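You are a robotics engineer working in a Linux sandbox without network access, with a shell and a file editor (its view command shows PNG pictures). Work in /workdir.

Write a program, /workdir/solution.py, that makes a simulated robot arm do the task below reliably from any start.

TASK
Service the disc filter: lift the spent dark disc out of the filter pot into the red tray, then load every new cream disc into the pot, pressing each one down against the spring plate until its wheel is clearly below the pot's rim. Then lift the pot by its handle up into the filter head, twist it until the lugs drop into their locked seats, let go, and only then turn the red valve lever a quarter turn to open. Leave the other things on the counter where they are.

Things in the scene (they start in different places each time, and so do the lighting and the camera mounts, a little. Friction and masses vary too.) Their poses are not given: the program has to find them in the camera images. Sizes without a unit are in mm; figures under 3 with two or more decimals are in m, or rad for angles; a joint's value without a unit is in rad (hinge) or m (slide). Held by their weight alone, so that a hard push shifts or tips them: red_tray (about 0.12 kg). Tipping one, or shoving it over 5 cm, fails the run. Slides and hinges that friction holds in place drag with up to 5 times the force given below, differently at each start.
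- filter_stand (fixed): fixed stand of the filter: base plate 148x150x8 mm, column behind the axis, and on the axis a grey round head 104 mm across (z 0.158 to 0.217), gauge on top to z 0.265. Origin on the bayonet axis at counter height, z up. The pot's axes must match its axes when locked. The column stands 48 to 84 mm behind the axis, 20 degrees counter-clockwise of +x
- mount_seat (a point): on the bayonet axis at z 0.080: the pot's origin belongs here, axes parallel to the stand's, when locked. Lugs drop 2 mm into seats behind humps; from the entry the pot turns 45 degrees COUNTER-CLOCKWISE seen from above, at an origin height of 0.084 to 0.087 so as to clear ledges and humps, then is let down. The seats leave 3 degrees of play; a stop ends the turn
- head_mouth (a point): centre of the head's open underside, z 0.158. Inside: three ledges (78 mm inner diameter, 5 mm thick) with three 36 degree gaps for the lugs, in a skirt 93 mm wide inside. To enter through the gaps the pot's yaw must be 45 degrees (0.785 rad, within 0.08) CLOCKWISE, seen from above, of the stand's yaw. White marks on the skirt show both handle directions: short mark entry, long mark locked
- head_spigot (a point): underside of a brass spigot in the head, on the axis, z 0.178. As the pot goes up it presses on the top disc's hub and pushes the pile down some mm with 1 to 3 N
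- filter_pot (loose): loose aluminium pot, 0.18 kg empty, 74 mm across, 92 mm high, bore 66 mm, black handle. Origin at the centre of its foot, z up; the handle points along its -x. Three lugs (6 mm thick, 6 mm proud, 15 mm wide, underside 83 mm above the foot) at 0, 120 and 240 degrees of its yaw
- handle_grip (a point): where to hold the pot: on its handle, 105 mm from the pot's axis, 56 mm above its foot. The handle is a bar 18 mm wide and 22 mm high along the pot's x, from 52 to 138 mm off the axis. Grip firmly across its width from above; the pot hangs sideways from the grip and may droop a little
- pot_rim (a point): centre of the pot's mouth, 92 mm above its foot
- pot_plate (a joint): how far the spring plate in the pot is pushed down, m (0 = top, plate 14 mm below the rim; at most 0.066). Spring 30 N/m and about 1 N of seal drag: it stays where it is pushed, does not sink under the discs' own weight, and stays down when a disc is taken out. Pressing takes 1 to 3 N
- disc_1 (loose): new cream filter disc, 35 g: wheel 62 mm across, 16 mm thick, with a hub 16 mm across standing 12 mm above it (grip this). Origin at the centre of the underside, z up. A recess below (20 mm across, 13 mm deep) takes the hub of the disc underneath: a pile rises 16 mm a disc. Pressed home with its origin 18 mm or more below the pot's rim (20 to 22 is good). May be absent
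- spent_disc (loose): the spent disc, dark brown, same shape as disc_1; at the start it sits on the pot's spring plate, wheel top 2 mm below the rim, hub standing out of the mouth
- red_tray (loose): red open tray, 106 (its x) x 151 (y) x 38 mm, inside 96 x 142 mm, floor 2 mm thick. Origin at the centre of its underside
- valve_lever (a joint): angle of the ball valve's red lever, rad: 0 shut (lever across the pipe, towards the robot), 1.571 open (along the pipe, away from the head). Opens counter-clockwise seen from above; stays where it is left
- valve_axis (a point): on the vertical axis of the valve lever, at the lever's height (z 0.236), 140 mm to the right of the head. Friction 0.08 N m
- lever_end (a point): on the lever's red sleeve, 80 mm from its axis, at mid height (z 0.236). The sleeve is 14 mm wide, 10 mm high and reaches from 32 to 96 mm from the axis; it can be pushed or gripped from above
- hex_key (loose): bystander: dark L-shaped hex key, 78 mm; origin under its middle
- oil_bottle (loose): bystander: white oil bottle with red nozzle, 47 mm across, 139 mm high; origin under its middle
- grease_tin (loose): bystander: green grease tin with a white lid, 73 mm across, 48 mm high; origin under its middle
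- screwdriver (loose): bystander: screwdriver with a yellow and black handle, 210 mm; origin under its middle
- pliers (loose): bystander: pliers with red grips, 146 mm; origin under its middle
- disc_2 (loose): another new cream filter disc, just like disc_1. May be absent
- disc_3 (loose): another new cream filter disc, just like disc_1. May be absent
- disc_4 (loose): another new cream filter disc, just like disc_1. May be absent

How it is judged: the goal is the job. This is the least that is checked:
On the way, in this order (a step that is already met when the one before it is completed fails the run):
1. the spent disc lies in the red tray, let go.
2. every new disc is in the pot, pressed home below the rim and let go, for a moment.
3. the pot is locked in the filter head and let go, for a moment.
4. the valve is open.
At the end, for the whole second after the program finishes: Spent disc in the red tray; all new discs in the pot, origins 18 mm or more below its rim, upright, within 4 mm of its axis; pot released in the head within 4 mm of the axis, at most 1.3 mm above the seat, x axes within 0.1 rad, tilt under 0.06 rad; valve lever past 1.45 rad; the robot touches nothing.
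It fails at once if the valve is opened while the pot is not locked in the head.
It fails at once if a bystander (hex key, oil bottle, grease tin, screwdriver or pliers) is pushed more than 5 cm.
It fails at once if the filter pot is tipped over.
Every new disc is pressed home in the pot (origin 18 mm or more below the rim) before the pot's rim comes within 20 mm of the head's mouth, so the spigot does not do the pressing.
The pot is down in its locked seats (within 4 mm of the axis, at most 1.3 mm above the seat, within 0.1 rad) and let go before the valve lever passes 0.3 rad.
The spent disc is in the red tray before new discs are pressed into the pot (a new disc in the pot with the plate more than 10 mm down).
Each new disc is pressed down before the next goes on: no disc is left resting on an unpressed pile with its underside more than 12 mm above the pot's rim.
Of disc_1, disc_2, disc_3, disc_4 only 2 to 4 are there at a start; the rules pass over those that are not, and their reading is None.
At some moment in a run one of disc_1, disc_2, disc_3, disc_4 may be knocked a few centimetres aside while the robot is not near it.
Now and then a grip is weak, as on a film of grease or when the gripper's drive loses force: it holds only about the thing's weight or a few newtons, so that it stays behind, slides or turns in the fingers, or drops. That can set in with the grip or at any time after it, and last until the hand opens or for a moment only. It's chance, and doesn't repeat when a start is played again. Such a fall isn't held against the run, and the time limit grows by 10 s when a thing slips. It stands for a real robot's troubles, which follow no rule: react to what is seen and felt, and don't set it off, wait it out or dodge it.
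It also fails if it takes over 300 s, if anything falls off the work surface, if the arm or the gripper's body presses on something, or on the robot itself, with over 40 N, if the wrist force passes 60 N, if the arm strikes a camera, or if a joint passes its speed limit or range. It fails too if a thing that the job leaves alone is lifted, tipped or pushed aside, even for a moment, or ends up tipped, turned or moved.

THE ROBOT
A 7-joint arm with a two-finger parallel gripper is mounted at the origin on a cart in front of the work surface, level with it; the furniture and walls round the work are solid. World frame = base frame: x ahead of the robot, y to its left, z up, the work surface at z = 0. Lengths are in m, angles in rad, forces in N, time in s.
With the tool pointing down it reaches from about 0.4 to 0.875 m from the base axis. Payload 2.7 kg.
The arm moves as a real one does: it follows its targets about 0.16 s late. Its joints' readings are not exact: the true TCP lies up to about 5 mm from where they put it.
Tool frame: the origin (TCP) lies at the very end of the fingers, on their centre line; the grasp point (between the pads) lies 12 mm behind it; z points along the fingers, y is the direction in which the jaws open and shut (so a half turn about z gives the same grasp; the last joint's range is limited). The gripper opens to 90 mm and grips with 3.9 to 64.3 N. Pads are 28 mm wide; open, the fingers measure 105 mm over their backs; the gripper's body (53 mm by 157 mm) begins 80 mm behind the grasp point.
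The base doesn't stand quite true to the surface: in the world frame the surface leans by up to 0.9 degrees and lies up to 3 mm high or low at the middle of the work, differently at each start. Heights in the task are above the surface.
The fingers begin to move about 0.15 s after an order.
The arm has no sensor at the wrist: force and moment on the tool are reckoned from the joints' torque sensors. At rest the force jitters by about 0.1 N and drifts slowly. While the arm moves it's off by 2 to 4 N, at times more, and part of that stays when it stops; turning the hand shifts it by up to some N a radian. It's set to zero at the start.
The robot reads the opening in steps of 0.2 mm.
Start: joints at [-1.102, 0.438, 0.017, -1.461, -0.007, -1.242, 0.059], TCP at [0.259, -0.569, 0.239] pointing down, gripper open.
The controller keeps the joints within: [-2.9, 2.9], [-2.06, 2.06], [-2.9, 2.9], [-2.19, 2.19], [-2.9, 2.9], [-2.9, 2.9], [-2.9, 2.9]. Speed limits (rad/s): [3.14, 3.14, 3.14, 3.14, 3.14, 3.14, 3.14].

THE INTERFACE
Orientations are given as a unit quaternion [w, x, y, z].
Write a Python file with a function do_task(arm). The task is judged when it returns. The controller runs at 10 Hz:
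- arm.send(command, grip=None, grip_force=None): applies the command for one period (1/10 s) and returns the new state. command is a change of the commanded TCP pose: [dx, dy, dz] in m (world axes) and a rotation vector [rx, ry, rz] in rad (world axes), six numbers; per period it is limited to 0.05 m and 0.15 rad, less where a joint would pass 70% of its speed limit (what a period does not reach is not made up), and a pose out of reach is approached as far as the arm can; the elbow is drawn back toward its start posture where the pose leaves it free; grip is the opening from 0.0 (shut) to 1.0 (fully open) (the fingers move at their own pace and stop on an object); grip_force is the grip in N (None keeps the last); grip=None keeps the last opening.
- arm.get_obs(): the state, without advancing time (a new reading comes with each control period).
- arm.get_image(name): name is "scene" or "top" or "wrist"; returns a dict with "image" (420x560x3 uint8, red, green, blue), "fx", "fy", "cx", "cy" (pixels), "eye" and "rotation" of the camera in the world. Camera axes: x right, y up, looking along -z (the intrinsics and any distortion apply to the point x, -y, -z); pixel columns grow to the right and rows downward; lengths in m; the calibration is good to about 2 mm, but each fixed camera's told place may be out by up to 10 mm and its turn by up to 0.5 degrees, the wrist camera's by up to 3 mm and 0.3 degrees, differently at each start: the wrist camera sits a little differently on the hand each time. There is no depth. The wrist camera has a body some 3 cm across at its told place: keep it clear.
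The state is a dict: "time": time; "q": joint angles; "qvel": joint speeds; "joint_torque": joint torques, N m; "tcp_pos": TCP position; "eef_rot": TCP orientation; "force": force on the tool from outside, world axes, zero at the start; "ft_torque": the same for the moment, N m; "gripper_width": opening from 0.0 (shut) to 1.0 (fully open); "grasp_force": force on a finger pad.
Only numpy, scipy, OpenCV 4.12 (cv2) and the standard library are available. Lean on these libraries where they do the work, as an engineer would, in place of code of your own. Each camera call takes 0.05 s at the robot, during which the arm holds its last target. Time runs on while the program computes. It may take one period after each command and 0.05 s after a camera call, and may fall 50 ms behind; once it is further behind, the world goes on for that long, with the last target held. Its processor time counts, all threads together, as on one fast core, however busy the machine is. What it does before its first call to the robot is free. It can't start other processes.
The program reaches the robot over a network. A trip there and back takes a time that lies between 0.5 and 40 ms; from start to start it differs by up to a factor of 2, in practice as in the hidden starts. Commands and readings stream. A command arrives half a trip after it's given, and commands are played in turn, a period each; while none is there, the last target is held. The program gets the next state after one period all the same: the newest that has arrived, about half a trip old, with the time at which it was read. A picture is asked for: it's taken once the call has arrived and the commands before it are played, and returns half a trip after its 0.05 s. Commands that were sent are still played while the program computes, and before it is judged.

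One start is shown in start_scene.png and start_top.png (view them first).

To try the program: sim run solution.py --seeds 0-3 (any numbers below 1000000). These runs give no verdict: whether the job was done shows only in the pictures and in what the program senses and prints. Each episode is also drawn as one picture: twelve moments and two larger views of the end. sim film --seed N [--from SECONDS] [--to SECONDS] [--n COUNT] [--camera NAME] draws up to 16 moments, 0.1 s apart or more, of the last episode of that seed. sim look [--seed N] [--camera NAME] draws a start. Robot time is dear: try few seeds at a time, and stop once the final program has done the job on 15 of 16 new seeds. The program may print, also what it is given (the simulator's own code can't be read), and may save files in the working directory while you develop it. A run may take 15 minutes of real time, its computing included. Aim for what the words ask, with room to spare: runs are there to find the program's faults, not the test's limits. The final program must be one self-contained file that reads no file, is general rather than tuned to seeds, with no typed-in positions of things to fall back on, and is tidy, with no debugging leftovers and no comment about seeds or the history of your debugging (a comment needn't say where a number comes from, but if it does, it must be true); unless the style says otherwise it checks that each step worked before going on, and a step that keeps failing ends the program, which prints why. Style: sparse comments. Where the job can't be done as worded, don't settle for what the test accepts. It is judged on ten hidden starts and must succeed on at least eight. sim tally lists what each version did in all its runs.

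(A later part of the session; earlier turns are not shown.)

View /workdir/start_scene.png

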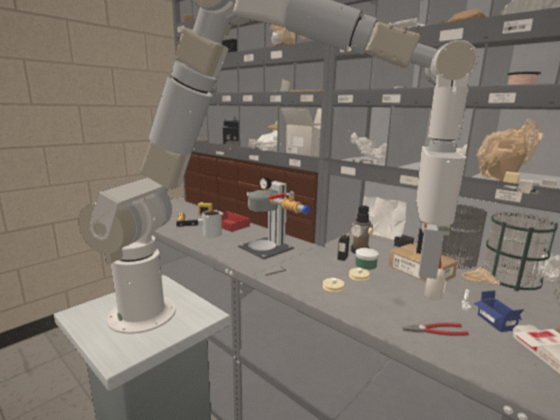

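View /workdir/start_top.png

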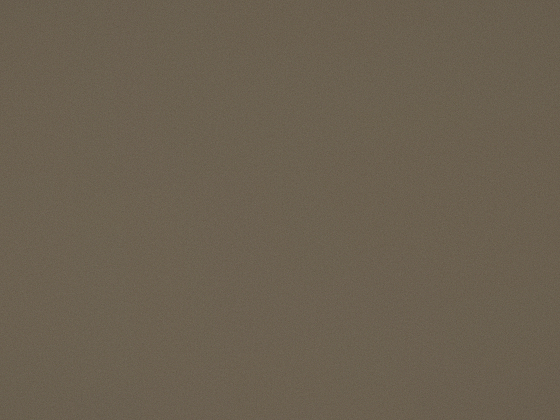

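```bash
cd /workdir; cat > solution.py <<'E'
"""Service the disc filter.

Everything is measured with the wrist camera by fitting edge models. The first views of the stand
and the pot also calibrate the camera mount and the joints' zero offsets.
Poses are 4x4 matrices in the world frame; units are m, rad and N.
"""
from collections import namedtuple

import cv2
import numpy as np
from numpy.linalg import inv, norm
from scipy.ndimage import gaussian_filter1d
from scipy.optimize import least_squares
from scipy.spatial.transform import Rotation, Slerp

PERIOD = 0.1
FULL_OPENING = 0.09
SHELF_X = 0.67              # keep-out plane behind the counter
MIN_WRIST_REACH = 0.436     # shoulder to wrist, elbow fully bent
SHOULDER = np.array([0, 0, 0.2588])
TOOL_LENGTH = 0.3316
JOINT_AXES = np.array([[0, 0, 1], [0, 1, 0], [0, 0, 1], [0, -1, 0], [0, 0, 1], [0, -1, 0], [0, 0, 1.0]])
LINKS = np.array([[0, 0, 0], [0, 0.0707, 0.4994], [0, 0, 0], [0, -0.0598, 0.4342], [0, 0, 0],
                  [0, -0.0438, 0], [0, 0, TOOL_LENGTH]])
# Expected size of the errors in camera place (3), camera turn (3) and joints 2 to 6.
CALIBRATION_SPREAD = np.array([0.002] * 3 + [0.003] * 3 + [0.003] * 5)

WHEEL_TOP, HUB_TOP = 0.016, 0.028
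RIM = 0.092
PRESS_DEPTH, MIN_DEPTH = 0.0215, 0.0197
HANDLE_GRIP = np.array([-0.105, 0, 0.054])
POT_TILT = 0.08             # leans the hand back so that the camera clears the gauge
# The stand's frame here is that of its base plate, with the column on +x.
LOCKED_YAW = np.radians(-20)
ENTRY_YAW = LOCKED_YAW - np.radians(45)
CARRY_Z, UNDER_HEAD_Z, TURN_Z, SEAT_Z = 0.021, 0.050, 0.0855, 0.080
VALVE = np.array([0, -0.140, 0.236])
# Upright cylinders (x, y, radius, bottom, top) that enclose the stand.
STAND_SOLIDS = ([(0, 0, 0.052, 0.158, 0.217), (0, 0, 0.023, 0.217, 0.265), (0.066, 0, 0.035, 0, 0.236),
                 (0.06, 0.052, 0.02, 0, 0.22), (0, -0.14, 0.015, 0.2, 0.248)]
                + [(0, y, 0.019, 0.175, 0.215) for y in np.linspace(-0.07, -0.2, 7)]
                + [(x, -0.14, 0.01, 0.23, 0.243) for x in np.linspace(-0.025, -0.088, 5)])
# Spheres (x, y, z, radius) in the tool frame that enclose the fingers, the gripper and the wrist.
HAND_SPHERES = ([(0, y, z, 0.017) for y in (-0.015, 0.015) for z in (-0.015, -0.045, -0.075)]
                + [(0, y, z, 0.034) for y in (-0.052, 0, 0.052) for z in (-0.12, -0.16, -0.2)]
                + [(0, 0, z, 0.05) for z in (-0.26, -0.33)])


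class Failure(Exception):
    """A step did not work."""


class Slip(Failure):
    """The held thing has left the fingers or moved in them."""


# ---------------------------------------------------------------- geometry

def frame(xyz=(0, 0, 0), rotvec=(0, 0, 0)):
    pose = np.eye(4)
    pose[:3, :3] = cv2.Rodrigues(np.array(rotvec, float))[0]
    pose[:3, 3] = xyz
    return pose


def upright(xyz, yaw=0.0):
    return frame(xyz, (0, 0, yaw))


def hand(xyz, yaw, tilt=0.0):
    """Tool pointing down, camera on the side of `yaw`, wrist leaning away from it by `tilt`."""
    return upright(xyz, yaw) @ frame(rotvec=(0, -tilt, 0)) @ frame(rotvec=(np.pi, 0, 0))


def raised(pose, height):
    return frame((0, 0, height)) @ pose


def apply(pose, points):
    return np.asarray(points) @ pose[:3, :3].T + pose[:3, 3]


def yaw_of(pose):
    return np.arctan2(pose[1, 0], pose[0, 0])


def tilt_of(pose):
    return np.arccos(np.clip(pose[2, 2], -1, 1))


def difference(a, b):
    """Shift and rotation vector, in world axes, that take b to a."""
    return np.r_[a[:3, 3] - b[:3, 3], Rotation.from_matrix(a[:3, :3] @ b[:3, :3].T).as_rotvec()]


def displaced(pose, change):
    moved = frame(rotvec=change[3:]) @ pose
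    moved[:3, 3] = pose[:3, 3] + change[:3]
    return moved


def tool_pose(q, calibration):
    pose = frame(SHOULDER)
    for angle, axis, link in zip(q + np.r_[0, calibration[6:], 0], JOINT_AXES, LINKS):
        pose = pose @ frame(rotvec=angle * axis)
        pose[:3, 3] += pose[:3, :3] @ link
    return pose @ np.diag([-1.0, -1, 1, 1])


def reach_margin(pose):
    return norm(apply(pose, (0, 0, -TOOL_LENGTH)) - SHOULDER) - MIN_WRIST_REACH


def smooth_path(poses, speed, turn_rate, ramp):
    """One pose a period along the waypoints, with ends and corners blended over `ramp` periods."""
    poses = np.array(poses)
    places, turns = poses[:, :3, 3], Rotation.from_matrix(poses[:, :3, :3])
    legs = np.maximum(norm(np.diff(places, axis=0), axis=1) / speed,
                      (turns[1:] * turns[:-1].inv()).magnitude() / turn_rate)
    knots = np.r_[0, np.cumsum(legs + 1e-4)]
    times = np.linspace(0, knots[-1], int(np.ceil(knots[-1] / PERIOD)) + 1)[1:]
    window = np.hanning(ramp + 2)[1:-1]

    def blend(values):
        samples = np.interp(times, knots, values)
        return np.convolve(np.r_[[values[0]] * (ramp - 1), samples, [values[-1]] * (ramp - 1)],
                           window / window.sum(), "valid")

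    path = np.tile(np.eye(4), (len(times) + ramp - 1, 1, 1))
    path[:, :3, 3] = np.transpose([blend(axis) for axis in places.T])
    path[:, :3, :3] = Slerp(knots, turns)(np.clip(blend(knots), 0, knots[-1])).as_matrix()
    return path


# ---------------------------------------------------------------- pictures

class View:
    """A wrist picture, white-balanced on the gripper's grey body, and where it was taken from."""

    def __init__(self, shot, obs, calibration):
        image = shot["image"].astype(np.float32)
        body = np.median(image[-15:, 150:450].reshape(-1, 3), axis=0)
        self.image = image * (body.mean() / body)
        self.focal, self.centre = np.array([shot["fx"], shot["fy"]]), np.array([shot["cx"], shot["cy"]])
        self.q = obs["q"]
        told = frame(shot["eye"], Rotation.from_quat(shot["rotation"], scalar_first=True).as_rotvec())
        self.mount = inv(tool_pose(self.q, 0 * calibration)) @ told @ np.diag([1.0, -1, -1, 1])
        self.calibrate(calibration)
        self.free = self.clear_of_gripper(obs["gripper_width"] * FULL_OPENING / 2)

    def calibrate(self, calibration):
        self.tool = tool_pose(self.q, calibration)
        self.camera = self.tool @ self.mount @ frame(calibration[:3], calibration[3:6])
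        self.eye = self.camera[:3, 3]

    def project(self, points):
        local = (points - self.eye) @ self.camera[:3, :3]
        return local[..., :2] / local[..., 2:] * self.focal + self.centre

    def on_plane(self, pixels, z):
        rays = np.c_[(pixels - self.centre) / self.focal, np.ones(len(pixels))] @ self.camera[:3, :3].T
        return self.eye + rays * (z - self.eye[2]) / rays[:, 2:]

    def clear_of_gripper(self, half_gap):
        parts = [[(x, side * (half_gap + dy), z) for x in (-0.015, 0.015)
                  for dy, z in ((-0.001, 0.001), (0.008, 0.001), (-0.001, -0.1), (0.02, -0.1))] for side in (-1, 1)]
        parts.append([(x, y, -0.099) for x in (-0.03, 0.0265) for y in (-0.09, 0.09)])
        free = np.zeros(self.image.shape[:2], np.uint8)
        free[3:-3, 3:-3] = 1
        for part in parts:
            cv2.fillConvexPoly(free, cv2.convexHull(self.project(apply(self.tool, part)).astype(np.int32)), 0)
        return cv2.erode(free, np.ones((5, 5), np.uint8))

    def sees(self, pixels):
        return sample(self.free, pixels[None], cv2.INTER_NEAREST)[0] > 0

    def mask(self, colour):
        r, g, b = cv2.split(cv2.blur(self.image, (3, 3)) + 1)
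        level = np.percentile(g[::4, ::4][self.free[::4, ::4] > 0], 65)
        if colour == "red":
            found = (r > 2.0 * g) & (b > 0.7 * g) & (r > 0.35 * level)
        elif colour == "black":
            found = np.maximum(r, b) < 0.5 * level
        elif colour == "brown":
            found = (r > 1.35 * b) & (r < 2.0 * g) & (g < 0.8 * level)
        else:
            found = (r + g > 2.24 * b) & (r + g < 3.0 * b) & (r < 1.18 * g) & (g > 0.9 * level)
        return found.astype(np.uint8) & self.free

    def bars(self, colour, z, lengths, widths):
        """Poses, x along the length, of the wholly visible rectangles of a colour at height z."""
        poses = []
        for contour in cv2.findContours(self.mask(colour), cv2.RETR_EXTERNAL, cv2.CHAIN_APPROX_SIMPLE)[0]:
            if cv2.contourArea(contour) < 30:
                continue
            centre, size, angle = cv2.minAreaRect(self.on_plane(contour[:, 0], z)[:, :2].astype(np.float32))
            if lengths[0] < max(size) < lengths[1] and widths[0] < min(size) < widths[1]:
                poses.append(upright((*centre, z), np.radians(angle + 90 * (size[1] > size[0]))))
        return poses


def sample(image, pixels, method=cv2.INTER_LINEAR):
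    return cv2.remap(image, pixels.astype(np.float32), None, method)


def ring_kernel(inner, outer, cell):
    offsets = np.arange(-int(outer / cell), int(outer / cell) + 1) * cell
    radius = np.hypot(*np.meshgrid(offsets, offsets))
    ring = ((radius >= inner) & (radius <= outer)).astype(np.float32)
    return ring / ring.sum()


def spot_discs(views, colour, near, span, heights):
    """Origins of the discs within `span` of `near`: a pale hub amid a wheel of the given colour."""
    cell = 0.0015
    offsets = np.arange(-span - 0.03, span + 0.03, cell)
    xs, ys = np.meshgrid(near[0] + offsets, near[1] + offsets)
    wheel, hub, collar = ring_kernel(0.014, 0.026, cell), ring_kernel(0, 0.0065, cell), ring_kernel(0.009, 0.012, cell)
    layers = [(view, view.mask(colour).astype(np.float32), np.log(view.image[..., 2] + 8)) for view in views]
    scores = []
    for z in heights:
        contrasts = []
        for view, mask, blue in layers:
            wheel_plane, hub_plane = (view.project(np.dstack([xs, ys, np.full_like(xs, z + h)]))
                                      for h in (WHEEL_TOP, HUB_TOP))
            cover = cv2.filter2D(sample(mask, wheel_plane), -1, wheel)
            level = sample(blue, hub_plane)
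            whole = cv2.filter2D(sample(view.free, hub_plane).astype(np.float32), -1, collar) > 0.9
            contrasts.append((cv2.filter2D(level, -1, hub) - cv2.filter2D(level, -1, collar)) * (whole & (cover > 0.55)))
        scores.append(np.min(contrasts, axis=0))
    score, layer = np.max(scores, axis=0), np.argmax(scores, axis=0)
    score[np.hypot(xs - near[0], ys - near[1]) > span] = 0
    origins = []
    while score.max() > 0.14:
        peak = np.unravel_index(score.argmax(), score.shape)
        origins.append(np.array([xs[peak], ys[peak], heights[layer[peak]]]))
        score[np.hypot(xs - xs[peak], ys - ys[peak]) < 0.05] = 0
    return origins


# ---------------------------------------------------------------- edge models
# A model maps the eye's place in the object's frame to rows of (point, level tangent, colour
# weights). The weighted colour is higher on the tangent's left, seen from above.

BRIGHT, DARK = np.full(3, 1 / 3), np.full(3, -1 / 3)
BLUE, RED, WARM = (0, 0, 1), (1, -1, 0), (0.8, 0.7, -1.5)


def circle(count):
    return np.arange(count) * 2 * np.pi / count


def arc(centre, radius, angles, colour):
    c, s = np.cos(angles), np.sin(angles)
    return np.c_[centre + radius * np.c_[c, s, 0 * c], -s, c, 0 * c, np.tile(colour, (len(c), 1))]


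def line(a, b, count, colour):
    tangent = np.subtract(b, a) / norm(np.subtract(b, a))
    return np.c_[np.linspace(a, b, count), np.tile(np.r_[tangent, colour], (count, 1))]


def bar_outline(eye, x0, x1, axis, half_size, rounding, colour):
    """The two silhouette lines of a rounded bar along x through `axis` = (y, z)."""
    dy, dz = eye[1:] - axis
    across = np.array([dz, -dy]) / np.hypot(dy, dz)
    edge = np.sign(across) * np.subtract(half_size, rounding) + rounding * across
    return np.vstack([line((x0, *(axis - edge)), (x1, *(axis - edge)), 16, colour),
                      line((x1, *(axis + edge)), (x0, *(axis + edge)), 16, colour)])


def stand_model(eye):
    parts = [arc((0.043 * np.cos(a), 0.043 * np.sin(a), 0.2104), 0.0038, a + np.linspace(-1.9, 1.9, 10), BRIGHT)
             for a in circle(6) + np.radians(10)]
    for washer in np.array([(-0.0508, 0.064, 0.0118), (-0.0508, -0.064, 0.0118), (0.0742, -0.064, 0.0118)]):
        sight = washer + np.outer([0.16, 0.19, 0.22], (eye - washer) / (eye[2] - washer[2]))
        if norm(sight[:, :2], axis=1).min() > 0.056:
            parts.append(arc(washer, 0.0058, circle(12), BRIGHT))
    corners = np.array([(0.0486, 0.0296, 0.2356), (0.0486, -0.0296, 0.2356),
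                        (0.0837, -0.0296, 0.2356), (0.0837, 0.0296, 0.2356)])
    parts += [line(a, b, 12, BRIGHT)[2:-2] for a, b in zip(corners, np.roll(corners, -1, axis=0))]
    parts.append(bar_outline(eye, -0.09, -0.038, VALVE[1:], (0.0066, 0.005), 0.0034, RED))
    return np.vstack(parts)


def handle_model(eye):
    return np.vstack([bar_outline(eye, -0.13, -0.06, np.array([0, 0.056]), (0.009, 0.011), 0.007, DARK),
                      line((-0.1375, 0.004, 0.0634), (-0.1375, -0.004, 0.0634), 6, DARK),
                      line((-0.0537, 0.005, 0.0663), (-0.0537, -0.005, 0.0663), 6, BRIGHT)])


def pot_model(eye):
    between_lugs = np.concatenate([a + np.linspace(0.28, 1.81, 22) for a in circle(3)])
    lug = np.vstack([line((0.039, -0.0074, 0.0885), (0.0415, -0.0074, 0.0885), 3, BRIGHT),
                     line((0.0426, -0.005, 0.0885), (0.0426, 0.005, 0.0885), 5, BRIGHT),
                     line((0.0415, 0.0074, 0.0885), (0.039, 0.0074, 0.0885), 3, BRIGHT)])
    return np.vstack([arc((0, 0, RIM), 0.0364, between_lugs[abs(between_lugs - np.pi) > 0.3], BRIGHT),
                      arc((0, 0, RIM), 0.0329, circle(60), DARK), handle_model(eye)]
                     + [np.c_[apply(turn, lug[:, :3]), apply(turn, lug[:, 3:6]), lug[:, 6:]]
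                        for turn in (upright((0, 0, 0), a) for a in circle(3))])


def hub_model(eye):
    return arc((0, 0, HUB_TOP - 0.0004), 0.0074, circle(32), BLUE)


def disc_model(colour):
    def model(eye):
        wheel = arc((0, 0, 0), 0.0308, circle(64), WARM if colour == "cream" else (0, -1, 0))
        facing_eye = wheel[:, :2] @ eye[:2] > 0.0308 ** 2
        wheel[:, 2] = np.where(facing_eye, 0.0029, 0.0151)
        return np.vstack([hub_model(eye), wheel])
    return model


Edges = namedtuple("Edges", "view points pixels normals expected")
Guess = namedtuple("Guess", "model views pose spread")
Fit = namedtuple("Fit", "pose quality")


def find_edges(view, model, pose, reach):
    """Searches `reach` pixels across each visible model point for the edge it stands for."""
    rows = model(apply(inv(pose), view.eye))
    pixels = view.project(apply(pose, rows[:, :3]))
    along = view.project(apply(pose, rows[:, :3] + 1e-4 * rows[:, 3:6])) - pixels
    normals = np.c_[-along[:, 1], along[:, 0]] / norm(along, axis=1, keepdims=True)
    steps = np.arange(-reach - 2, reach + 2.1, 0.5)
    profiles = sample(view.image, pixels[:, None] + steps[:, None] * normals[:, None])
    fall = -2 * gaussian_filter1d(np.einsum("nsc,nc->ns", profiles, rows[:, 6:]), 1.2, axis=1, order=1)
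    best = 4 + (fall * np.exp(-0.5 * (steps / reach) ** 2))[:, 4:-4].argmax(axis=1)
    index = np.arange(len(best))
    best += np.argmax([fall[index, best + k] for k in (-1, 0, 1)], axis=0) - 1
    before, peak, after = (fall[index, best + k] for k in (-1, 0, 1))
    visible = view.sees(pixels)
    found = visible & (peak > 3) & (peak > before) & (peak >= after)
    offsets = steps[best] + 0.25 * (before - after) / np.minimum(before - 2 * peak + after, -1e-6)
    return Edges(view, rows[found, :3], (pixels + offsets[:, None] * normals)[found], normals[found], visible.sum())


def edge_errors(edges, pose):
    return np.concatenate([((e.view.project(apply(pose, e.points)) - e.pixels) * e.normals).sum(axis=1)
                           for e in edges])


def fit_together(guesses, reaches, calibrate=False):
    """Robust fit of the guesses' poses and, if asked, of the calibration.

    A guess's spread is the expected error of its pose, in its own axes. A fit's quality is the
    share of the visible model points that lie on an edge.
    """
    spread = np.concatenate([guess.spread for guess in guesses] + [CALIBRATION_SPREAD] * calibrate)
    count = 6 * len(guesses)

    def poses_at(x):
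        if calibrate:
            for view in {view for guess in guesses for view in guess.views}:
                view.calibrate(x[count:])
        return [guess.pose @ frame(d[:3], d[3:]) for guess, d in zip(guesses, x[:count].reshape(-1, 6))]

    def residuals(x, edges):
        return np.concatenate([edge_errors(*pair) for pair in zip(edges, poses_at(x))] + [0.5 * x / spread])

    def loss(z):
        rho = np.array([np.log1p(z), 1 / (1 + z), 0 * z])
        rho[0, -len(spread):], rho[1, -len(spread):] = z[-len(spread):], 1
        return rho

    x = np.zeros(len(spread))
    for reach in reaches:
        edges = [[find_edges(view, guess.model, pose, reach) for view in guess.views]
                 for guess, pose in zip(guesses, poses_at(x))]
        x = least_squares(residuals, x, args=(edges,), loss=loss, f_scale=0.25 * reach, x_scale=spread,
                          ftol=1e-3, max_nfev=8).x
    fits = [Fit(pose, (abs(edge_errors(found, pose)) < 1.3).sum() / max(sum(e.expected for e in found), 20))
            for found, pose in zip(edges, poses_at(x))]
    return fits, x[count:]


def fit(model, views, pose, spread, reaches=(8, 5, 3, 3)):
    return fit_together([Guess(model, views, pose, np.array(spread))], reaches)[0][0]


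STANDING = (0.01, 0.01, 0.005, 0.01, 0.01, 0.1)
LOOSE = (0.01, 0.01, 0.01, 0.1, 0.1, 0.1)


def best_fit(model, candidates, spread, name, least=0.55):
    """The best fit among (view, rough pose) pairs."""
    fits = [fit(model, [view], pose, spread, (12, 8, 5, 3)) for view, pose in candidates]
    best = max(fits, key=lambda f: f.quality, default=None)
    if best is None or best.quality < least:
        raise Failure(f"cannot find the {name}")
    return best.pose


def bar_candidates(views, colour, z, lengths, widths, bar_centre):
    """(view, pose) pairs for an object that has a bar along its x, either way round."""
    return [(view, bar @ upright((0, 0, 0), flip) @ frame(-np.array(bar_centre)))
            for view in views for bar in view.bars(colour, z, lengths, widths) for flip in (0, np.pi)]


def lever_candidates(views, z):
    return bar_candidates(views, "red", z, (0.054, 0.076), (0.009, 0.024), VALVE + (-0.064, 0, 0))


def handle_candidates(views, z):
    return bar_candidates(views, "black", z + 0.06, (0.07, 0.1), (0.012, 0.034), (-0.0955, 0, 0.06))


# ---------------------------------------------------------------- the arm

class Robot:
    """Moves the calibrated TCP, watching the force and the grip."""

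    def __init__(self, arm):
        self.arm = arm
        self.obs = arm.get_obs()
        self.calibration = np.zeros(len(CALIBRATION_SPREAD))
        self.target = self.command = self.pose
        self.trim = np.zeros(6)
        self.holding = False

    @property
    def pose(self):
        return tool_pose(self.obs["q"], self.calibration)

    @property
    def gap(self):
        return self.obs["gripper_width"] * FULL_OPENING

    def step(self, target, **grip):
        misreading = difference(tool_pose(self.obs["q"], 0 * self.calibration), self.pose)
        command = displaced(target, misreading + self.trim)
        self.obs = self.arm.send(difference(command, self.command), **grip)
        self.target, self.command = target, command
        if self.holding and self.gap < 0.008:
            self.holding = False
            raise Slip("it slipped out of the fingers")

    def follow(self, path, limit, steer=False):
        """Plays a path; stops and returns False if the force changes by more than `limit`."""
        force, trim = self.obs["force"], self.trim.copy()
        sent = [self.target] * 3
        for target in [*path, path[-1], path[-1]] if steer else path:
            self.step(target)
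            sent.append(target)
            if norm(self.obs["force"] - force) > limit:
                self.trim = trim
                for _ in range(3):
                    self.step(self.pose)
                return False
            if steer:
                error = (sent[-3] - self.pose)[:3, 3]
                ahead = (sent[-2] - sent[-4])[:3, 3]
                error -= ahead * (error @ ahead) / (ahead @ ahead + 1e-8)
                self.trim[:3] = trim[:3] + np.clip(self.trim[:3] + 0.25 * error - trim[:3], -0.0015, 0.0015)
        return True

    def move(self, *poses, speed=0.25, turn_rate=1.0):
        self.run(smooth_path([self.target, *poses], speed, turn_rate, 6))

    def run(self, path):
        if not self.follow(path, 28):
            raise Failure("the hand ran into something")

    def feel(self, *poses, speed, limit):
        """Slow, closely steered move that may meet something; True if it got to its end."""
        return self.follow(smooth_path([self.target, *poses], speed, 0.5, 3), limit, steer=True)

    def settle(self, tolerance=None):
        """Waits for rest and, given a tolerance, trims the standing error below it."""
        for count in range(25):
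            before = self.pose
            self.step(self.target)
            motion, error = difference(self.pose, before), difference(self.target, self.pose)
            still = norm(motion[:3]) < (0.0004 if tolerance else 0.0008) and norm(motion[3:]) < 0.003
            if still and count >= 2:
                if tolerance is None or (norm(error[:3]) < tolerance and norm(error[3:]) < 0.004):
                    return
                self.trim += 0.35 * np.clip(error, -0.003, 0.003)

    def open(self, gap, periods=5):
        self.holding = False
        for _ in range(periods):
            self.step(self.target, grip=gap / FULL_OPENING)

    def grip(self, width, force):
        for count in range(15):
            before = self.gap
            self.step(self.target, grip=0.0, grip_force=force)
            if count >= 4 and abs(self.gap - before) < 0.0003:
                break
        if abs(self.gap - width) > 0.004:
            raise Failure(f"the fingers closed to {self.gap * 1000:.0f} mm, not {width * 1000:.0f} mm")
        self.holding = True

    def look(self):
        self.settle()
        return View(self.arm.get_image("wrist"), self.obs, self.calibration)


# ---------------------------------------------------------------- the job

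class Job:
    def __init__(self, arm):
        self.robot = Robot(arm)
        self.mount = View(arm.get_image("wrist"), self.robot.obs, self.robot.calibration).mount
        self.spheres = np.array(HAND_SPHERES + [(*self.mount[:3, 3], 0.02)])
        self.stand = self.pot = self.tray = None
        self.bottles = []
        self.new_discs = []     # where the new discs were seen
        self.leads = []         # where to look for the disc being dealt with
        self.loaded = 0

    def run(self):
        self.attempt("find the things", self.survey, 2)
        self.attempt("calibrate", self.calibrate, 2)
        self.leads = [self.top_of_pot()]
        self.attempt("take out the spent disc", self.remove_spent_disc, 4)
        for place in self.new_discs:
            self.leads = [place]
            self.attempt(f"load disc {self.loaded + 1} of {len(self.new_discs)}", self.load_disc, 4)
            self.loaded += 1
        self.attempt("lock the pot", self.lock_pot, 4)
        self.attempt("open the valve", self.open_valve, 3)

    def attempt(self, name, step, tries):
        for _ in range(tries):
            try:
                step()
                print(f"{self.robot.obs['time']:5.1f} s  {name}: done")
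                return
            except Failure as failure:
                reason = f"{name}: {failure}"
                print(f"{self.robot.obs['time']:5.1f} s  {reason}")
                self.let_go(0.04)
        raise Failure(reason)

    # Getting about

    def let_go(self, gap, rise=0.05):
        self.robot.open(gap)
        self.robot.move(raised(self.robot.target, min(rise, max(0.36 - self.robot.target[2, 3], 0))))

    def counter(self, xy):
        normal, origin = self.stand[:3, 2], self.stand[:3, 3]
        return np.r_[xy[:2], origin[2] - normal[:2] @ (xy[:2] - origin[:2]) / normal[2]]

    def top_of_pot(self):
        return apply(self.pot, (0, 0, RIM - 0.01))

    def clearance(self, poses):
        """Least distance, over the poses, from the hand to the stand, pot, bottle and shelves."""
        solids = [(*apply(self.stand, (x, y, 0))[:2], radius, low + self.stand[2, 3], high + self.stand[2, 3])
                  for x, y, radius, low, high in STAND_SOLIDS]
        solids.append((*self.pot[:2, 3], 0.04, 0, self.pot[2, 3] + RIM))
        solids += [(*xy, radius, 0, top) for xy in self.bottles for radius, top in ((0.027, 0.1), (0.014, 0.142))]
        solids = np.array(solids)
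        centres = np.array([apply(pose, self.spheres[:, :3]) for pose in poses])[:, :, None]
        aside = norm(centres[..., :2] - solids[:, :2], axis=-1) - solids[:, 2]
        above = np.maximum(solids[:, 3] - centres[..., 2], centres[..., 2] - solids[:, 4])
        distance = np.hypot(np.maximum(aside, 0), np.maximum(above, 0)).min(axis=-1)
        return (np.minimum(distance, SHELF_X - centres[:, :, 0, 0]) - self.spheres[:, 3]).min()

    def roomiest(self, poses_for, yaw, tilts=(0.0,), enough=0.025):
        """The poses `poses_for(yaw, tilt)` with room for the hand, for a yaw close to the one given."""
        def room(poses):
            return min(self.clearance(poses), min(map(reach_margin, poses)) + 0.015, enough)

        options = [(poses_for(yaw + turn, tilt), 0.004 * abs(turn) + 0.03 * tilt)
                   for turn in np.arange(-1.8, 2.5, 0.2) for tilt in tilts]
        options = [(poses, cost) for poses, cost in options
                   if abs(np.angle(np.exp(1j * yaw_of(poses[0])) / complex(*poses[0][:2, 3]))) < 2.65]
        poses = max(options, key=lambda option: room(option[0]) - option[1])[0]
        if room(poses) < 0:
            raise Failure("there is no room for the hand")
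        return poses

    def travel(self, goal):
        """Goes to `goal` at the lowest height that is clear, passing in front of the filter head."""
        start = self.robot.target
        corners = [start, goal]
        before, after = start[1, 3] - self.stand[1, 3], goal[1, 3] - self.stand[1, 3]
        if min(before, after) < -0.2 and max(before, after) > 0.12:
            for y in sorted((-0.17, 0.09), reverse=bool(before > after)):
                corner = displaced(start, difference(goal, start) * (y - before) / (after - before))
                corner[0, 3] = min(corner[0, 3], self.stand[0, 3] - 0.088)
                corners.insert(-1, corner)
        needed = min(0.03, self.clearance([start]), self.clearance([goal])) - 0.003
        for height in np.arange(0.1, 0.37, 0.02):
            lifted = [raised(corner, max(height - corner[2, 3], 0)) for corner in corners]
            path = smooth_path([start, *lifted, goal], 0.36, 1.2, 8)
            if self.clearance(path) >= needed:
                break
        self.robot.run(path)

    def aimed_at(self, point, yaw, tilt, distance):
        """The hand pose that shows `point` ahead of the fingers, `distance` from the camera."""
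        return hand(point, yaw, tilt) @ frame(-apply(self.mount, distance * np.array([0.04, -0.03, 1])))

    def look_from(self, pose):
        self.travel(pose)
        return self.robot.look()

    # Finding things

    def sweep(self):
        """Pictures of the whole strip of counter within reach, from above the tallest thing."""
        robot = self.robot
        robot.open(0, 1)
        views = []
        for y in sorted(np.linspace(-0.38, 0.38, 5), reverse=bool(robot.target[1, 3] > 0)):
            robot.move(raised(robot.target, max(0.33 - robot.target[2, 3], 0)),
                       hand((0.445, y, 0.36), 0, 0.25), speed=0.36)
            views.append(robot.look())
        return views

    def discs_on_counter(self, views, colour):
        places = []
        for view in views:
            below = self.counter(view.eye)
            for origin in spot_discs([view], colour, below, 0.27, [below[2]]):
                found = fit(disc_model(colour), [view], upright(origin), LOOSE, (5, 3))
                if (found.quality > 0.5 and abs(found.pose[2, 3] - origin[2]) < 0.02
                        and all(norm((origin - place)[:2]) > 0.055 for place in places)):
                    places.append(origin)
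        return places

    def survey(self):
        self.survey_views = views = self.sweep()
        self.stand = best_fit(stand_model, lever_candidates(views, VALVE[2]), STANDING, "stand")
        self.pot = best_fit(pot_model, handle_candidates(views, 0), STANDING, "pot")
        trays = [(norm(view.eye[:2] - tray[:2, 3]), tray) for view in views
                 for tray in view.bars("red", 0.038, (0.14, 0.185), (0.095, 0.13))]
        if not trays:
            raise Failure("cannot find the tray")
        self.tray = raised(min(trays, key=lambda pair: pair[0])[1], -0.038)
        self.bottles = [nozzle[:2, 3] for view in views for nozzle in view.bars("red", 0.112, (0.01, 0.04), (0.008, 0.022))
                        if nozzle[0, 3] > self.stand[0, 3]]
        self.new_discs = sorted(self.discs_on_counter(views, "cream"), key=lambda place: -place[1])
        if not 2 <= len(self.new_discs) <= 4:
            raise Failure(f"{len(self.new_discs)} new discs in sight")

    def calibrate(self):
        robot = self.robot
        robot.open(FULL_OPENING, 1)
        head, rim = apply(self.stand, (0, 0, 0.17)), apply(self.pot, (0, 0, RIM))
        of_stand = [self.look_from(self.aimed_at(head, yaw, tilt, 0.35))
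                    for yaw, tilt in ((1.1, 0.35), (0, 0.42), (-1.1, 0.4))]
        of_pot = [self.look_from(self.aimed_at(rim, yaw, tilt, 0.26))
                  for yaw, tilt in ((-1.0, 0.05), (0.3, 0.3), (1.8, 0))]
        guesses = [Guess(model, views + [view for view in self.survey_views if abs(view.eye[1] - pose[1, 3]) < 0.15],
                         pose, np.array(STANDING))
                   for model, views, pose in ((stand_model, of_stand, self.stand), (pot_model, of_pot, self.pot))]
        (stand, pot), calibration = fit_together(guesses, (10, 6, 3, 2, 2), calibrate=True)
        if min(stand.quality, pot.quality) < 0.5:
            raise Failure("the views do not agree")
        self.stand, self.pot, robot.calibration = stand.pose, pot.pose, calibration
        robot.target = displaced(robot.command, -difference(tool_pose(robot.obs["q"], 0 * calibration), robot.pose))

    def track_pot(self, views):
        for reaches in ((5, 3, 3), (24, 14, 8, 5, 3, 3)):
            found = fit(pot_model, views, self.pot, (0.005, 0.005, 0.0002, 0.001, 0.001, 0.05), reaches)
            if found.quality > 0.5:
                self.pot = found.pose
                return
        self.find_pot()

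    def in_pot(self, disc):
        """A disc's distance from the pot's axis and its depth below the rim."""
        x, y, z = apply(inv(self.pot), disc[:3, 3])
        return np.hypot(x, y), RIM - z

    def measure_disc(self, views, colour, near):
        origins = spot_discs(views, colour, near, 0.045, near[2] + np.arange(-0.018, 0.031, 0.003))
        if not origins:
            return None
        rough = upright(min(origins, key=lambda origin: norm(origin - near)))
        off_axis, depth = self.in_pot(rough)
        if off_axis < 0.006 and depth > -0.002:
            rough[:3, :3] = self.pot[:3, :3]
            found = fit(hub_model, views, rough, (0.005, 0.005, 0.01, 1e-4, 1e-4, 1e-4), (5, 3, 2))
        else:
            found = fit(disc_model(colour), views, rough, LOOSE)
        return found.pose if found.quality > 0.45 else None

    def inspect(self, colour, near):
        """Looks at a place from two sides; the pose of the disc that is there, or None."""
        def stations(place):
            return self.roomiest(lambda yaw, tilt: [hand(place + (0, 0, 0.115), yaw, tilt) @ frame((-0.04, -0.03, 0)),
                                                    hand(place + (0, 0, 0.075), yaw, tilt)], 0.5, (0, 0.2))

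        self.robot.open(0.04, 1)
        views = [self.look_from(stations(near)[0])]
        on_pot = near[2] > 0.05
        origins = spot_discs(views, colour, near, 0.05 if on_pot else 0.13, [near[2]])
        if not on_pot:
            origins = [origin for origin in origins if norm(origin[:2] - self.pot[:2, 3]) > 0.055]
            if not origins:
                return None
        place = min(origins, key=lambda origin: norm(origin - near), default=near)
        views.append(self.look_from(stations(place)[1]))
        return self.measure_disc(views, colour, place)

    def find_disc(self, colour):
        for swept in (False, True):
            if swept:
                self.leads = self.discs_on_counter(self.sweep(), colour)
            while self.leads:
                disc = self.inspect(colour, self.leads.pop(0))
                if disc is None:
                    continue
                off_axis, depth = self.in_pot(disc)
                already_loaded = self.loaded and off_axis < 0.005 and depth > MIN_DEPTH
                if not already_loaded:
                    return disc
        raise Failure("cannot find the disc the right way up")

    def lost_disc(self):
        place = self.robot.pose[:3, 3]
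        self.leads = [self.top_of_pot()] * int(norm(place[:2] - self.pot[:2, 3]) < 0.07) + [self.counter(place)]

    # Discs

    def pick_disc(self, disc):
        robot = self.robot
        lean = Rotation.align_vectors([disc[:3, 2]], [(0, 0, 1)])[0].as_rotvec() * (tilt_of(disc) > 0.07)
        top = frame(apply(disc, (0, 0, WHEEL_TOP + 0.0025)), lean)
        grasp, hover, _ = self.roomiest(lambda yaw, _: [top @ hand((0, 0, z), yaw) for z in (0, 0.016, 0.06)], 0.5)
        robot.open(0.034, 1)
        robot.move(raised(hover, 0.02), hover, speed=0.15)
        robot.settle(0.0008)
        if not robot.feel(grasp, speed=0.022, limit=9) and norm((robot.pose - grasp)[:3, 3]) > 0.003:
            raise Failure("the fingers do not get down round the hub")
        robot.grip(0.0155, 30)
        robot.move(raised(robot.target, 0.045), speed=0.08)

    def remove_spent_disc(self):
        robot = self.robot
        disc = self.find_disc("brown")
        if self.in_tray(disc):
            return
        floor = self.counter(self.tray[:2, 3] - (0.005, 0))
        try:
            self.pick_disc(disc)
            low, over = self.roomiest(lambda yaw, tilt: [hand(floor + (0, 0, z + 0.03 * tilt), yaw, tilt)
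                                                         for z in (0.025, 0.13)], 0.5, (0, 0.1, 0.2, 0.3))
            robot.move(raised(robot.target, max(0.135 - robot.target[2, 3], 0)), over, raised(low, 0.012), speed=0.2)
            robot.feel(low, speed=0.025, limit=9)
        finally:
            self.lost_disc()
        self.let_go(0.034, 0.1)
        origins = spot_discs([robot.look()], "brown", floor, 0.06, [floor[2] + 0.002])
        if not any(self.in_tray(upright(origin)) for origin in origins):
            raise Failure("the disc is not in the tray")

    def in_tray(self, disc):
        x, y, z = apply(inv(self.tray), disc[:3, 3])
        return abs(x) < 0.048 and abs(y) < 0.025 and z < 0.014

    def load_disc(self):
        disc = self.find_disc("cream")
        off_axis, depth = self.in_pot(disc)
        try:
            if off_axis > 0.004 or depth < 0:
                self.pick_disc(disc)
                self.insert_disc()
            self.press_home()
        finally:
            self.lost_disc()

    def over_pot(self, height):
        """Hand pose on the pot's axis, `height` above the rim."""
        return self.pot @ hand((0, 0, RIM + height), 0.9 - yaw_of(self.pot))

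    def beside_pot(self):
        return self.over_pot(0.05) @ frame((-0.075, 0, 0))

    def insert_disc(self):
        robot = self.robot
        view = self.look_from(self.beside_pot())
        hanging = view.tool @ inv(hand((0, 0, WHEEL_TOP + 0.0025), 0))
        fits = [fit(disc_model("cream"), [view], raised(hanging, -slid), (0.003, 0.0005, 0.002, 0.005, 0.02, 1e-4))
                for slid in (0, 0.006)]
        held = max(fits, key=lambda f: f.quality)
        if held.quality < 0.5:
            raise Slip("the disc is askew in the fingers")
        self.track_pot([view])
        to_tool = inv(held.pose) @ view.tool

        def disc_at(height):
            return self.over_pot(height) @ inv(hand((0, 0, 0), 0)) @ to_tool

        robot.move(disc_at(0.03), disc_at(0.013), speed=0.15)
        robot.settle(0.0004)
        try:
            pressed = robot.feel(disc_at(-PRESS_DEPTH), speed=0.016, limit=12)
        except Slip:
            if robot.pose[2, 3] > disc_at(-0.006)[2, 3]:
                raise
        else:
            if not pressed and robot.pose[2, 3] > disc_at(-0.008)[2, 3]:
                print("the disc caught on the way in")
        self.let_go(0.032, 0.075)

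    def press_home(self):
        """Measures how deep the top disc sits and pushes on its hub until that is deep enough."""
        robot = self.robot
        for _ in range(3):
            views = [self.look_from(pose) for pose in (self.over_pot(0.072), self.beside_pot())]
            self.track_pot(views)
            disc = self.measure_disc(views, "cream", self.top_of_pot())
            if disc is None:
                raise Failure("no new disc to be seen in the pot")
            off_axis, depth = self.in_pot(disc)
            print(f"         disc {depth * 1000:.1f} mm below the rim, {off_axis * 1000:.1f} mm off the axis")
            if off_axis > 0.004 or depth < 0:
                raise Failure("the disc has not gone into the bore")
            if depth > MIN_DEPTH:
                return
            robot.open(0, 1)
            robot.move(self.over_pot(0.05), self.over_pot(HUB_TOP - depth + 0.005), speed=0.15)
            robot.settle(0.0006)
            robot.feel(self.over_pot(HUB_TOP - PRESS_DEPTH), speed=0.016, limit=12)
            robot.move(self.over_pot(0.03))
            robot.open(0.04, 1)
        raise Failure("the disc does not stay down")

    # The pot

    def in_head(self, z, yaw, back=0.0):
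        """Pose of the pot at the head, or `back` from its axis along the handle."""
        return self.stand @ upright((0, 0, z), yaw) @ frame((-back, 0, 0))

    def find_pot(self):
        """Finds the pot around where it was last: on the counter, on the stand or in the head."""
        self.robot.open(FULL_OPENING, 1)
        grip = apply(self.pot, (-0.06, 0, 0.06))
        near_stand = norm(self.pot[:2, 3] - self.stand[:2, 3]) < 0.1
        views = []
        for turn, tilt in ((0, 0), (-0.7, 0.25)):
            pose = self.aimed_at(grip, yaw_of(self.pot) + turn, tilt, 0.3)
            while self.clearance([pose]) < 0.02 and pose[2, 3] < 0.34:
                pose = raised(pose, 0.01)
            views.append(self.look_from(pose))
        floor = self.counter(grip)[2]
        levels = (floor, floor + 0.012, floor + SEAT_Z) if near_stand else (floor,)
        guesses = [self.pot] + [pose for z in levels for _, pose in handle_candidates(views, z)]
        fits = []
        for guess in guesses:
            offset = apply(inv(self.stand), guess[:3, 3])
            hidden = norm(offset[:2]) < 0.03
            if hidden and offset[2] > 0.05:
                yaw = yaw_of(inv(self.stand) @ guess)
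                fits.append(fit(handle_model, views, self.in_head(SEAT_Z, yaw), (0.001, 0.001, 0.003, 0.003, 0.01, 0.1)))
            elif hidden:
                fits.append(fit(handle_model, views, guess, (0.01, 0.01, 0.005, 0.003, 0.02, 0.1)))
            else:
                fits.append(fit(pot_model, views, guess, LOOSE, (12, 8, 5, 3, 3)))
            if fits[0].quality > 0.75:
                break
        found = max(fits, key=lambda f: f.quality)
        if found.quality < 0.5 or tilt_of(found.pose) > 0.3:
            raise Failure("cannot find the pot upright")
        self.pot = found.pose

    def hangs(self):
        return apply(inv(self.stand), self.pot[:3, 3])[2] > 0.07

    def is_locked(self):
        error = difference(inv(self.in_head(SEAT_Z, LOCKED_YAW)) @ self.pot, np.eye(4))
        if self.hangs():
            print(f"         pot {error[2] * 1000:.1f} mm above its seat, turned {error[5]:.3f} rad from it")
        return abs(error[2]) < 0.0013 and abs(error[5]) < 0.05 and norm(error[3:5]) < 0.04

    def grip_pot(self):
        """Grips the handle; returns the tool's pose in the pot's frame."""
        robot = self.robot
        for tilt in (POT_TILT, 0.2, 0.3, 0.4):
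            to_tool = hand(HANDLE_GRIP, 0, tilt) @ frame((0, 0, 0.012))
            grasp = self.pot @ to_tool
            if self.clearance([grasp, raised(grasp, 0.04), raised(grasp, 0.08)]) > 0.008 and reach_margin(grasp) > -0.004:
                break
        else:
            raise Failure("there is no room to grip the handle")
        robot.open(0.05, 1)
        self.travel(raised(grasp, 0.06))
        robot.move(raised(grasp, 0.012), speed=0.1)
        robot.settle(0.0006)
        if not robot.feel(grasp, speed=0.025, limit=12):
            raise Failure("the fingers do not get down round the handle")
        robot.settle(0.0005)
        robot.grip(0.018, 64)
        return inv(self.pot) @ robot.pose

    def held_pot(self, to_tool, droop_limit):
        """Measures the tool's pose in the held pot's frame anew."""
        view = self.robot.look()
        pivot = frame(HANDLE_GRIP)

        def about_grip(eye):
            return pot_model(eye + HANDLE_GRIP) - np.r_[HANDLE_GRIP, np.zeros(6)]

        found = fit(about_grip, [view], view.tool @ inv(to_tool) @ pivot, (0.001, 0.001, 0.0005, 0.005, 0.03, 0.02))
        pot = found.pose @ inv(pivot)
        change = difference(pot @ to_tool, view.tool)
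        if found.quality < 0.5 or norm(change[:3]) > 0.004 or norm(change[3:]) > droop_limit:
            raise Slip("the pot has moved in the fingers")
        return inv(pot) @ view.tool

    def handle_level(self, to_tool):
        """Whether the handle, all that shows of a pot inside the head, still lies as it was gripped."""
        view = self.robot.look()

        def shank(eye):
            rows = handle_model(eye + HANDLE_GRIP)
            return rows[(rows[:, 0] < -0.062) & (rows[:, 0] > -0.09)] - np.r_[HANDLE_GRIP, np.zeros(6)]

        expected = view.tool @ inv(to_tool) @ frame(HANDLE_GRIP)
        errors = edge_errors([find_edges(view, shank, expected, 6)], expected)
        return len(errors) >= 6 and np.median(abs(errors)) < 1.2

    def set_pot_down(self, to_tool, place):
        robot = self.robot
        level = raised(place, max((robot.target @ inv(to_tool))[2, 3] - place[2, 3], 0))
        robot.move(level @ to_tool, speed=0.06)
        robot.feel(place @ to_tool, speed=0.02, limit=15)
        self.pot = place

    def bring_pot_into_head(self, to_tool):
        """Carries the pot low over the counter, then up through the gaps; returns the latest grip."""
        robot = self.robot
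        start = self.pot
        under_head = norm(start[:2, 3] - self.stand[:2, 3]) < 0.1
        lay_by = self.stand @ upright((-0.075, 0.125, 0), ENTRY_YAW)
        lift = CARRY_Z + 0.03 * self.tray_in_way(start, lay_by)
        retreat = start
        try:
            robot.move(raised(robot.target, 0.012), speed=0.04)
            if not under_head:
                to_tool = self.held_pot(to_tool, 0.06)
            robot.move(raised(start, lift) @ to_tool, raised(lay_by, lift) @ to_tool, speed=0.12, turn_rate=0.5)
            retreat = lay_by
            if under_head:
                raise Slip("the pot needs a fresh grip")
            to_tool = self.held_pot(to_tool, 0.03)
            standoff = self.in_head(UNDER_HEAD_Z, ENTRY_YAW, 0.06)
            robot.move(raised(standoff, -0.015) @ to_tool, standoff @ to_tool, speed=0.1)
            to_tool = self.held_pot(to_tool, 0.02)
            robot.move(self.in_head(UNDER_HEAD_Z, ENTRY_YAW) @ to_tool, speed=0.08)
            robot.settle(0.0004)
            entered = robot.feel(self.in_head(TURN_Z, ENTRY_YAW) @ to_tool, speed=0.016, limit=12)
            if not (entered and self.handle_level(to_tool)):
                robot.feel(self.in_head(UNDER_HEAD_Z, ENTRY_YAW) @ to_tool, speed=0.025, limit=25)
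                robot.move(standoff @ to_tool, speed=0.06)
                raise Slip("the pot does not go up into the head")
        except Slip:
            self.pot = robot.pose @ inv(to_tool)
            if robot.holding:
                self.set_pot_down(to_tool, retreat)
            raise
        return to_tool

    def tray_in_way(self, start, end):
        route = apply(inv(self.tray), np.linspace(start[:3, 3], end[:3, 3], 20))
        return norm(np.maximum(abs(route[:, :2]) - (0.0755, 0.053), 0), axis=1).min() < 0.041

    def lock_pot(self):
        robot = self.robot
        self.find_pot()
        if self.is_locked():
            return
        to_tool = self.grip_pot()
        if self.hangs():
            yaw = yaw_of(inv(self.stand) @ self.pot)
            robot.feel(self.in_head(TURN_Z, yaw) @ to_tool, speed=0.012, limit=15)
        else:
            yaw = ENTRY_YAW
            to_tool = self.bring_pot_into_head(to_tool)
        try:
            robot.feel(*[self.in_head(TURN_Z, a) @ to_tool for a in np.linspace(yaw, LOCKED_YAW, 16)],
                       speed=0.035, limit=22)
            robot.settle()
            robot.feel(raised(robot.target, SEAT_Z - TURN_Z - 0.0005), speed=0.008, limit=8)
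        finally:
            self.pot = robot.pose @ inv(to_tool)
        self.let_go(0.045, 0.07)
        self.find_pot()
        if not self.is_locked():
            raise Failure("the pot is not down in its seats")

    # The valve

    def lever_angle(self):
        self.robot.open(FULL_OPENING, 1)
        view = self.look_from(self.aimed_at(apply(self.stand, VALVE + (-0.03, -0.03, 0)), 0.3, 0.1, 0.3))
        for _, pose in lever_candidates([view], apply(self.stand, VALVE)[2]):
            x, y, _ = apply(inv(self.stand) @ pose, VALVE + (-0.064, 0, 0)) - VALVE
            if abs(np.hypot(x, y) - 0.064) < 0.008:
                return np.arctan2(-y, -x)
        raise Failure("cannot see the lever")

    def open_valve(self):
        robot = self.robot

        def on_lever(angle):
            return self.stand @ upright(VALVE, angle) @ hand((-0.075, 0, -0.009), 0)

        angle = self.lever_angle()
        robot.open(0.036, 1)
        self.travel(raised(on_lever(angle), 0.045))
        robot.settle(0.001)
        if not robot.feel(on_lever(angle), speed=0.04, limit=12):
            raise Failure("the fingers do not get down round the lever")
        robot.grip(0.014, 30)
        robot.feel(*map(on_lever, np.linspace(angle, 1.565, 24)), speed=0.035, limit=25)
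        robot.settle()
        self.let_go(0.036, 0.06)
        angle = self.lever_angle()
        print(f"         lever at {angle:.2f} rad")
        if angle < 1.5:
            raise Failure("the lever is not fully open")


def do_task(arm):
    try:
        Job(arm).run()
    except Failure as failure:
        print(f"Stopped, could not {failure}")
E
cat > dev/off.py <<'E'
import sys,time,pickle;sys.path[:0]=['.','dev']
from solution import *
from mont import mont
np.set_printoptions(precision=4,suppress=True,linewidth=160)
def overlay(v,model,pose,reach=3,s=2):
    im=cv2.resize(np.clip(v.image[:,:,::-1]*1.2,0,255).astype(np.uint8),None,fx=s,fy=s)
    fr=cv2.resize(v.free,None,fx=s,fy=s);im[fr==0]=im[fr==0]*[1,.7,1]+[0,0,25]
    if model is not None:
        for u in v.project(apply(pose,model(apply(inv(pose),v.eye))[:,:3])):cv2.circle(im,tuple(int(t) for t in (u+.5)*s),1,(0,0,255),-1)
        e=find_edges(v,model,pose,reach)
        for u,r in zip(v.project(apply(pose,e.points)),edge_errors([e],pose)):
            if abs(r)<1.3:cv2.circle(im,tuple(int(t) for t in (u+.5)*s),1,(0,255,0),-1)
    return im
def show(T): return np.r_[T[:3,3]*1e3,difference(T@inv(upright((0,0,0),yaw_of(T))),np.eye(4))[3:5]*1e3,yaw_of(T)].round(2)
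if __name__=='__main__':
    ims=pickle.load(open('dev/p1.pkl','rb'))[1][1:]+pickle.load(open('dev/p2.pkl','rb'))[1]
    vs=[View(*i,np.zeros(11)) for i in ims];sv=vs[:4]+[vs[6]]
    t=time.time()
    c=lever_candidates(sv,.236);st=best_fit(stand_model,c,STANDING,'s');print(len(c),show(st),time.time()-t)
    c=handle_candidates(sv,0);pot=best_fit(pot_model,c,STANDING,'p');print(len(c),show(pot),time.time()-t)
    print([[show(b) for b in v.bars("red", 0.038, (0.14, 0.185), (0.095, 0.13))] for v in sv])
    print([[show(b) for b in v.bars("red", 0.112, (0.01, 0.04), (0.008, 0.022))] for v in sv])
    J=Job.__new__(Job);J.stand=st;J.pot=pot
    print(J.discs_on_counter(sv,'cream'),time.time()-t)
    (a,b),cal=fit_together([Guess(stand_model,[vs[i] for i in(2,21,15,18)],st,np.array(STANDING)),Guess(pot_model,[vs[i] for i in (3,27,25,23)],pot,np.array(STANDING))],(10,6,3,2,2),True)
    print(show(a.pose),a.quality,show(b.pose),b.quality,cal*1e3,time.time()-t)
    for v in vs:v.calibrate(cal)
    d=J.measure_disc([vs[9],vs[10]],'cream',np.array([.416,-.248,0]));print(show(d),time.time()-t)
    print(J.in_pot(J.measure_disc([vs[22],vs[25]],'brown',J.top_of_pot())))
    v=vs[13];h=fit(disc_model('cream'),[v],v.tool@inv(hand((0,0,.0185),0)),(0.003, 0.0005, 0.002, 0.005, 0.02, 1e-4));print(show(inv(hand((0,0,0),0))@inv(v.tool)@h.pose),show(inv(h.pose)@v.tool@hand((0,0,0),0)),h.quality)
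    mont([overlay(vs[15],stand_model,a.pose),overlay(vs[27],pot_model,b.pose),overlay(vs[10],disc_model('cream'),d),overlay(v,disc_model('cream'),h.pose)],n=2)
E
OMP_NUM_THREADS=1 OPENBLAS_NUM_THREADS=1 python3 dev/off.py
```

View /workdir/m.png

```text
Traceback (most recent call last):
  File "/workdir/dev/off.py", line 19, in <module>
    c=lever_candidates(sv,.236);st=best_fit(stand_model,c,STANDING,'s');print(len(c),show(st),time.time()-t)
                                   ~~~~~~~~^^^^^^^^^^^^^^^^^^^^^^^^^^^^
  File "/workdir/solution.py", line 392, in best_fit
    raise Failure(f"cannot find the {name}")
solution.Failure: cannot find the s
```

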